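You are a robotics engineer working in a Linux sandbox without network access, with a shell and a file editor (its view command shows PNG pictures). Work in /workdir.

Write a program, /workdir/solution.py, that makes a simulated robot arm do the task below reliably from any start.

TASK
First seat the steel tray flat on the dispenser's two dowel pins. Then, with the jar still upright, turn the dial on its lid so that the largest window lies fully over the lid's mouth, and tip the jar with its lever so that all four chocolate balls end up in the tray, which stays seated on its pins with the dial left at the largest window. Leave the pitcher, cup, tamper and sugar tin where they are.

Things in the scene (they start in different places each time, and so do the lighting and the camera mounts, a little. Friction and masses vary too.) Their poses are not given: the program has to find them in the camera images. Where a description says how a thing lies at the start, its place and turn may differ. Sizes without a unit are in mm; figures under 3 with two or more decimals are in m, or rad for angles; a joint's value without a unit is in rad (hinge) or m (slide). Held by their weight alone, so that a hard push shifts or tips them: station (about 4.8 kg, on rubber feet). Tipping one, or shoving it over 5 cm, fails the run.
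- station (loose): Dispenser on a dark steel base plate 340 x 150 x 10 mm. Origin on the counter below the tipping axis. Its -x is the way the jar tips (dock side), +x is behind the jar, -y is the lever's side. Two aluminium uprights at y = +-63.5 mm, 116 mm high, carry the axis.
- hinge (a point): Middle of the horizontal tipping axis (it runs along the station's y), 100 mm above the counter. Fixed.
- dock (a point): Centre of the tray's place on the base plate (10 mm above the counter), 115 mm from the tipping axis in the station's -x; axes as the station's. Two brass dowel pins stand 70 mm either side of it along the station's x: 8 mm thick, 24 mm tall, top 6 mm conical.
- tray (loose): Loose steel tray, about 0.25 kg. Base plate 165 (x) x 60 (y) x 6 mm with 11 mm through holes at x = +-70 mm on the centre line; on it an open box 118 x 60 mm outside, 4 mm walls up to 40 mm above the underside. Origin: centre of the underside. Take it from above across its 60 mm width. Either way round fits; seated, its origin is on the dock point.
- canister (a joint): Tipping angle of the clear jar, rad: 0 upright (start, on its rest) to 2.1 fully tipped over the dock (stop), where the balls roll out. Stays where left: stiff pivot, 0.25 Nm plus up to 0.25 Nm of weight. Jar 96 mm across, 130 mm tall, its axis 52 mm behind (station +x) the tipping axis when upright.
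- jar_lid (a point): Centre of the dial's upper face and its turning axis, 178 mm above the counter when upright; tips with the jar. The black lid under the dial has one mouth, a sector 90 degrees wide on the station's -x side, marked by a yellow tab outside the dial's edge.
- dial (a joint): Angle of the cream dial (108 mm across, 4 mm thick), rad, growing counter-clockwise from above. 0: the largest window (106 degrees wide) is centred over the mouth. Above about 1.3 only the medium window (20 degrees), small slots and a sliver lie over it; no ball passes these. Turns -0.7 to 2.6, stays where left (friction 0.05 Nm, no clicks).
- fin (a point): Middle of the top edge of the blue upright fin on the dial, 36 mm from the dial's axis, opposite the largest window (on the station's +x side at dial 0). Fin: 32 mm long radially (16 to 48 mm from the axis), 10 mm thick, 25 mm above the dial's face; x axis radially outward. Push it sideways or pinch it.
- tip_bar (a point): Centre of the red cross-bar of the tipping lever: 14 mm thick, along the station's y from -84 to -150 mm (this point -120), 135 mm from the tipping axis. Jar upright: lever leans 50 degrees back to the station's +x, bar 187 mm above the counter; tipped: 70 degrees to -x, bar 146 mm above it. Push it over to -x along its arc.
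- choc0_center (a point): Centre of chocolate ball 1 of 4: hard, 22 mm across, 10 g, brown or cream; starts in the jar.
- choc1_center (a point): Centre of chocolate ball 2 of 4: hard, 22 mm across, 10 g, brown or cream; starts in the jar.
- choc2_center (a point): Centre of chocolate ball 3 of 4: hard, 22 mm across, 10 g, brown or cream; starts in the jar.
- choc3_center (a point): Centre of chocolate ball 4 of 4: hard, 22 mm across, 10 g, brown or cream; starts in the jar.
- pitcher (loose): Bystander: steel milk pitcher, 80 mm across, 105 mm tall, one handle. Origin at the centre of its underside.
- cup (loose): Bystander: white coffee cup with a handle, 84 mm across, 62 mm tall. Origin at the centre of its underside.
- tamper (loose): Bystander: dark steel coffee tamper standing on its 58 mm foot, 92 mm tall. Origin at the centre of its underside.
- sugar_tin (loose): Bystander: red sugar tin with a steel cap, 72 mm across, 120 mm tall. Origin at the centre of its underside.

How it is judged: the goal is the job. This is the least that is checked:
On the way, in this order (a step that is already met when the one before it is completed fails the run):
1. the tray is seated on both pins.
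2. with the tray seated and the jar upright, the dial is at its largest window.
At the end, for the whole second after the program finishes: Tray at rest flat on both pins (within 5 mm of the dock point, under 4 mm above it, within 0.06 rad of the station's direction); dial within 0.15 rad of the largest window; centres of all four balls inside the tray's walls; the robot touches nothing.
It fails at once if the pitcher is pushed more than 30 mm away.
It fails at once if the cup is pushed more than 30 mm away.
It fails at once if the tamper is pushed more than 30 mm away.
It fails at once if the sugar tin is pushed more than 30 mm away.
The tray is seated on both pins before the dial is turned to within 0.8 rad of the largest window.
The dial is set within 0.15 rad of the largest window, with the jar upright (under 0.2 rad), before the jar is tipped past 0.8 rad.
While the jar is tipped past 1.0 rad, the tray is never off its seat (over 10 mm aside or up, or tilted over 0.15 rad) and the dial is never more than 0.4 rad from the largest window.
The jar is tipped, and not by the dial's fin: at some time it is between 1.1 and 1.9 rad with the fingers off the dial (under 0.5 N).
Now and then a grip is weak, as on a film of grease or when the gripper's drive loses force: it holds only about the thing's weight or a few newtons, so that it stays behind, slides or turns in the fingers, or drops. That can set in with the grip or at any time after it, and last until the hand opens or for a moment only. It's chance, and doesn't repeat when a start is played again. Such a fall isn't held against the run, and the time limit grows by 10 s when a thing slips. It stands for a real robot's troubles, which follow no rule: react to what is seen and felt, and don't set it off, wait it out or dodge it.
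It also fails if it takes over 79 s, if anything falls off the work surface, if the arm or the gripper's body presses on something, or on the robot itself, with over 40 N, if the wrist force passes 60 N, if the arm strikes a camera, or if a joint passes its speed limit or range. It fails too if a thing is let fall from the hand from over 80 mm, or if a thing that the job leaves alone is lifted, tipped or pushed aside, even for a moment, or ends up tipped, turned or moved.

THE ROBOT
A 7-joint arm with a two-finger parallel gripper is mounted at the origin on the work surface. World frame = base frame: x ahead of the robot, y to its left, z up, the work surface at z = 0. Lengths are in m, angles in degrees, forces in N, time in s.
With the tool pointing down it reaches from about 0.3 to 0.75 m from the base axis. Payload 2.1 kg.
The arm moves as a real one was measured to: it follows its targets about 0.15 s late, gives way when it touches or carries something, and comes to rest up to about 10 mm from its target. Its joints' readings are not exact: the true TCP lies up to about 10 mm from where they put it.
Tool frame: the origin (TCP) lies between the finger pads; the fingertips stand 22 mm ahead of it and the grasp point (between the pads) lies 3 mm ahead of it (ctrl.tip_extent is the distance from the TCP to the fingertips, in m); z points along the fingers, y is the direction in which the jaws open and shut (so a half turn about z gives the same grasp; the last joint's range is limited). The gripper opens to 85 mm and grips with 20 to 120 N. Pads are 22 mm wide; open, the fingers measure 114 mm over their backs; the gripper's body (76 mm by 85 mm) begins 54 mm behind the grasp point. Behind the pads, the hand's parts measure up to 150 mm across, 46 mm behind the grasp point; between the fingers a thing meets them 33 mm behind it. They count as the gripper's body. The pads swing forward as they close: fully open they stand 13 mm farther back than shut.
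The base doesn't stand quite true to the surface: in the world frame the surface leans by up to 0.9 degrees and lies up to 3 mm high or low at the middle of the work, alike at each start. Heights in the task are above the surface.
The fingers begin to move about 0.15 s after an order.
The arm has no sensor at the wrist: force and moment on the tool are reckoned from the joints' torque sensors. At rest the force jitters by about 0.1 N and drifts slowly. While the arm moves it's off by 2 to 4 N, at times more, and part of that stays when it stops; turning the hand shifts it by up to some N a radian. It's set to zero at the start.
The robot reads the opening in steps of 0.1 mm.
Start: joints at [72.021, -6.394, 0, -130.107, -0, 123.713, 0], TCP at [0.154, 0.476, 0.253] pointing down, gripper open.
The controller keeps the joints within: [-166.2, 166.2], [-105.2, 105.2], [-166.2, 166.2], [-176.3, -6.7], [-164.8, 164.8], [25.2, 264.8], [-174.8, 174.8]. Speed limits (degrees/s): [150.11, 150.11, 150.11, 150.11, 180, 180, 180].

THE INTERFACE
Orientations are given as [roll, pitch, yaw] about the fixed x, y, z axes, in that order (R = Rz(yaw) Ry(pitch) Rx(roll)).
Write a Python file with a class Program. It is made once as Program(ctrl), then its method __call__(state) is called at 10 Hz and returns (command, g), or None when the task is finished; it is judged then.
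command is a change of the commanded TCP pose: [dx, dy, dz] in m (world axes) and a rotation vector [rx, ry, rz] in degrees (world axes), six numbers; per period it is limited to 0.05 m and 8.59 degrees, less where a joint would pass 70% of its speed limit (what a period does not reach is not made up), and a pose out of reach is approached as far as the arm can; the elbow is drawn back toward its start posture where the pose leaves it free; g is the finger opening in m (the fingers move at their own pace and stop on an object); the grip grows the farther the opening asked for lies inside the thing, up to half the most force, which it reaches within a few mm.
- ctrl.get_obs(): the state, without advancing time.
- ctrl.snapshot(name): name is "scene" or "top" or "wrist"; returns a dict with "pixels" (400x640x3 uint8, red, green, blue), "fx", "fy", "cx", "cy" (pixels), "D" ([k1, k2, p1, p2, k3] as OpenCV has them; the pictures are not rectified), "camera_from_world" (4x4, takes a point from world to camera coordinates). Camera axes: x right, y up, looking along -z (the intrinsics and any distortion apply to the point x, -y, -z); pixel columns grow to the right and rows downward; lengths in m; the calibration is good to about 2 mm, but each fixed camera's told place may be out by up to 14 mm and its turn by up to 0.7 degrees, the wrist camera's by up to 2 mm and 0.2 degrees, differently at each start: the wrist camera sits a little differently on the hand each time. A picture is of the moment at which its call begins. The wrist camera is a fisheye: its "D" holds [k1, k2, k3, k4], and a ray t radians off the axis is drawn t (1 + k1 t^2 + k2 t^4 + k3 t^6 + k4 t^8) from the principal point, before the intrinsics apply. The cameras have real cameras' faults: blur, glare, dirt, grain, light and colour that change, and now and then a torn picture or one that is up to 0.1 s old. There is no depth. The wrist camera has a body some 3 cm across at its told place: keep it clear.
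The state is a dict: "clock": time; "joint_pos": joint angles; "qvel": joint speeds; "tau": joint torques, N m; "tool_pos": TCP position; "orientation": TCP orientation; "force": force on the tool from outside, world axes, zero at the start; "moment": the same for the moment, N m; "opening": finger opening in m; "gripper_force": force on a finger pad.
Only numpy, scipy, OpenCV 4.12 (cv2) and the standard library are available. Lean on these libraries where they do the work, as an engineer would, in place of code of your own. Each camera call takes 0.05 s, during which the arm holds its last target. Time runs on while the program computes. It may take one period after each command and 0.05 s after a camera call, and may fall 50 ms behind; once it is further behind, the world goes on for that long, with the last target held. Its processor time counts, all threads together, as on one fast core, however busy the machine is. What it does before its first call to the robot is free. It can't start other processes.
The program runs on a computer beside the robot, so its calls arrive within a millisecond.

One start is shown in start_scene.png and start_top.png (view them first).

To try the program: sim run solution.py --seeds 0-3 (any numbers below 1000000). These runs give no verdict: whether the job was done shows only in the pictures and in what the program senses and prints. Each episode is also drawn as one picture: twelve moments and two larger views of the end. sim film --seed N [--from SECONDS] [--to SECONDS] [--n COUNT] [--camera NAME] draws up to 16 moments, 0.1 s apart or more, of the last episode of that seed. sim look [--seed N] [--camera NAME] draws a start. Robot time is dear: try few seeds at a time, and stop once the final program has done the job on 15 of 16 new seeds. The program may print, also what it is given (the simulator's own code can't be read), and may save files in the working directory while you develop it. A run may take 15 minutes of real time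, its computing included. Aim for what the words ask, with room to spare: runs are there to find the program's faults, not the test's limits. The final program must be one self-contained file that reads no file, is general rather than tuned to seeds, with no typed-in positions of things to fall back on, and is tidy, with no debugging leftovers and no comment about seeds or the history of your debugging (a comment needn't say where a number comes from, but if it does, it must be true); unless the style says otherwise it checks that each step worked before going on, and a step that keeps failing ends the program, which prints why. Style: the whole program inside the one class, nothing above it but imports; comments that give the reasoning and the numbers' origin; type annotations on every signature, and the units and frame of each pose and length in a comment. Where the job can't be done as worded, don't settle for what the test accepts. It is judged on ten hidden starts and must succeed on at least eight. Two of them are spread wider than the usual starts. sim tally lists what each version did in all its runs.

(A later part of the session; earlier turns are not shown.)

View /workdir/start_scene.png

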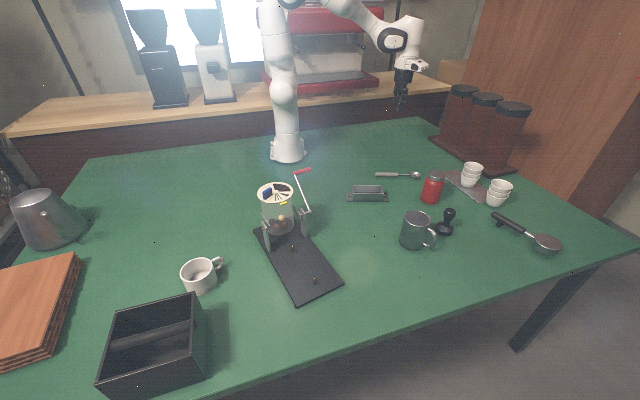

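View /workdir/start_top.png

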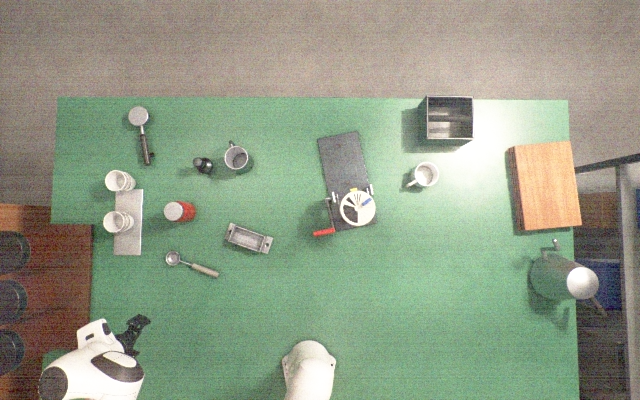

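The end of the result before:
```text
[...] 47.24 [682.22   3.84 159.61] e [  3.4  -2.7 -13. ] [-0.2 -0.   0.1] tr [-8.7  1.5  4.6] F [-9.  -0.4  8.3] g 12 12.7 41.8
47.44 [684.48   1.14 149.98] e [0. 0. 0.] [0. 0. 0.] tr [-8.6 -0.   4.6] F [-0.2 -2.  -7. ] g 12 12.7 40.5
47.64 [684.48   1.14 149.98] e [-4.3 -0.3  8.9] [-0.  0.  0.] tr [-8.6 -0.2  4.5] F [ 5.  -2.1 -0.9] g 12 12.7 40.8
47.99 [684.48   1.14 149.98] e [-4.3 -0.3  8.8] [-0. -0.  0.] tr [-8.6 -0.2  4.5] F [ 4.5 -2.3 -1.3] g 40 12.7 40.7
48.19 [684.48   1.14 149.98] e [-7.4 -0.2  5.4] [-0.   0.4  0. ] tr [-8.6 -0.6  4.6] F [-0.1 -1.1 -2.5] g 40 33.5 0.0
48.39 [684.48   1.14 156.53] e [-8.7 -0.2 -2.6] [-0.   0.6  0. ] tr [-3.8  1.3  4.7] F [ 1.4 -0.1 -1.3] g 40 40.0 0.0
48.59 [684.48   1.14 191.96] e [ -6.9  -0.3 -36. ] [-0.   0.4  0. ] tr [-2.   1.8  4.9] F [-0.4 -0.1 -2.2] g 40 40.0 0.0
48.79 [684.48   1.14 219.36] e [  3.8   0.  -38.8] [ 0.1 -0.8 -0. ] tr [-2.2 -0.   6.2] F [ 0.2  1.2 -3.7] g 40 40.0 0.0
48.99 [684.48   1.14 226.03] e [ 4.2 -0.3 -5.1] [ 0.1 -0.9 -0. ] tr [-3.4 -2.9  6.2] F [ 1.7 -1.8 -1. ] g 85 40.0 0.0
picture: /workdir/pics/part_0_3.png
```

View /workdir/pics/part_0_3.png

View /workdir/pics/film_4_3.png

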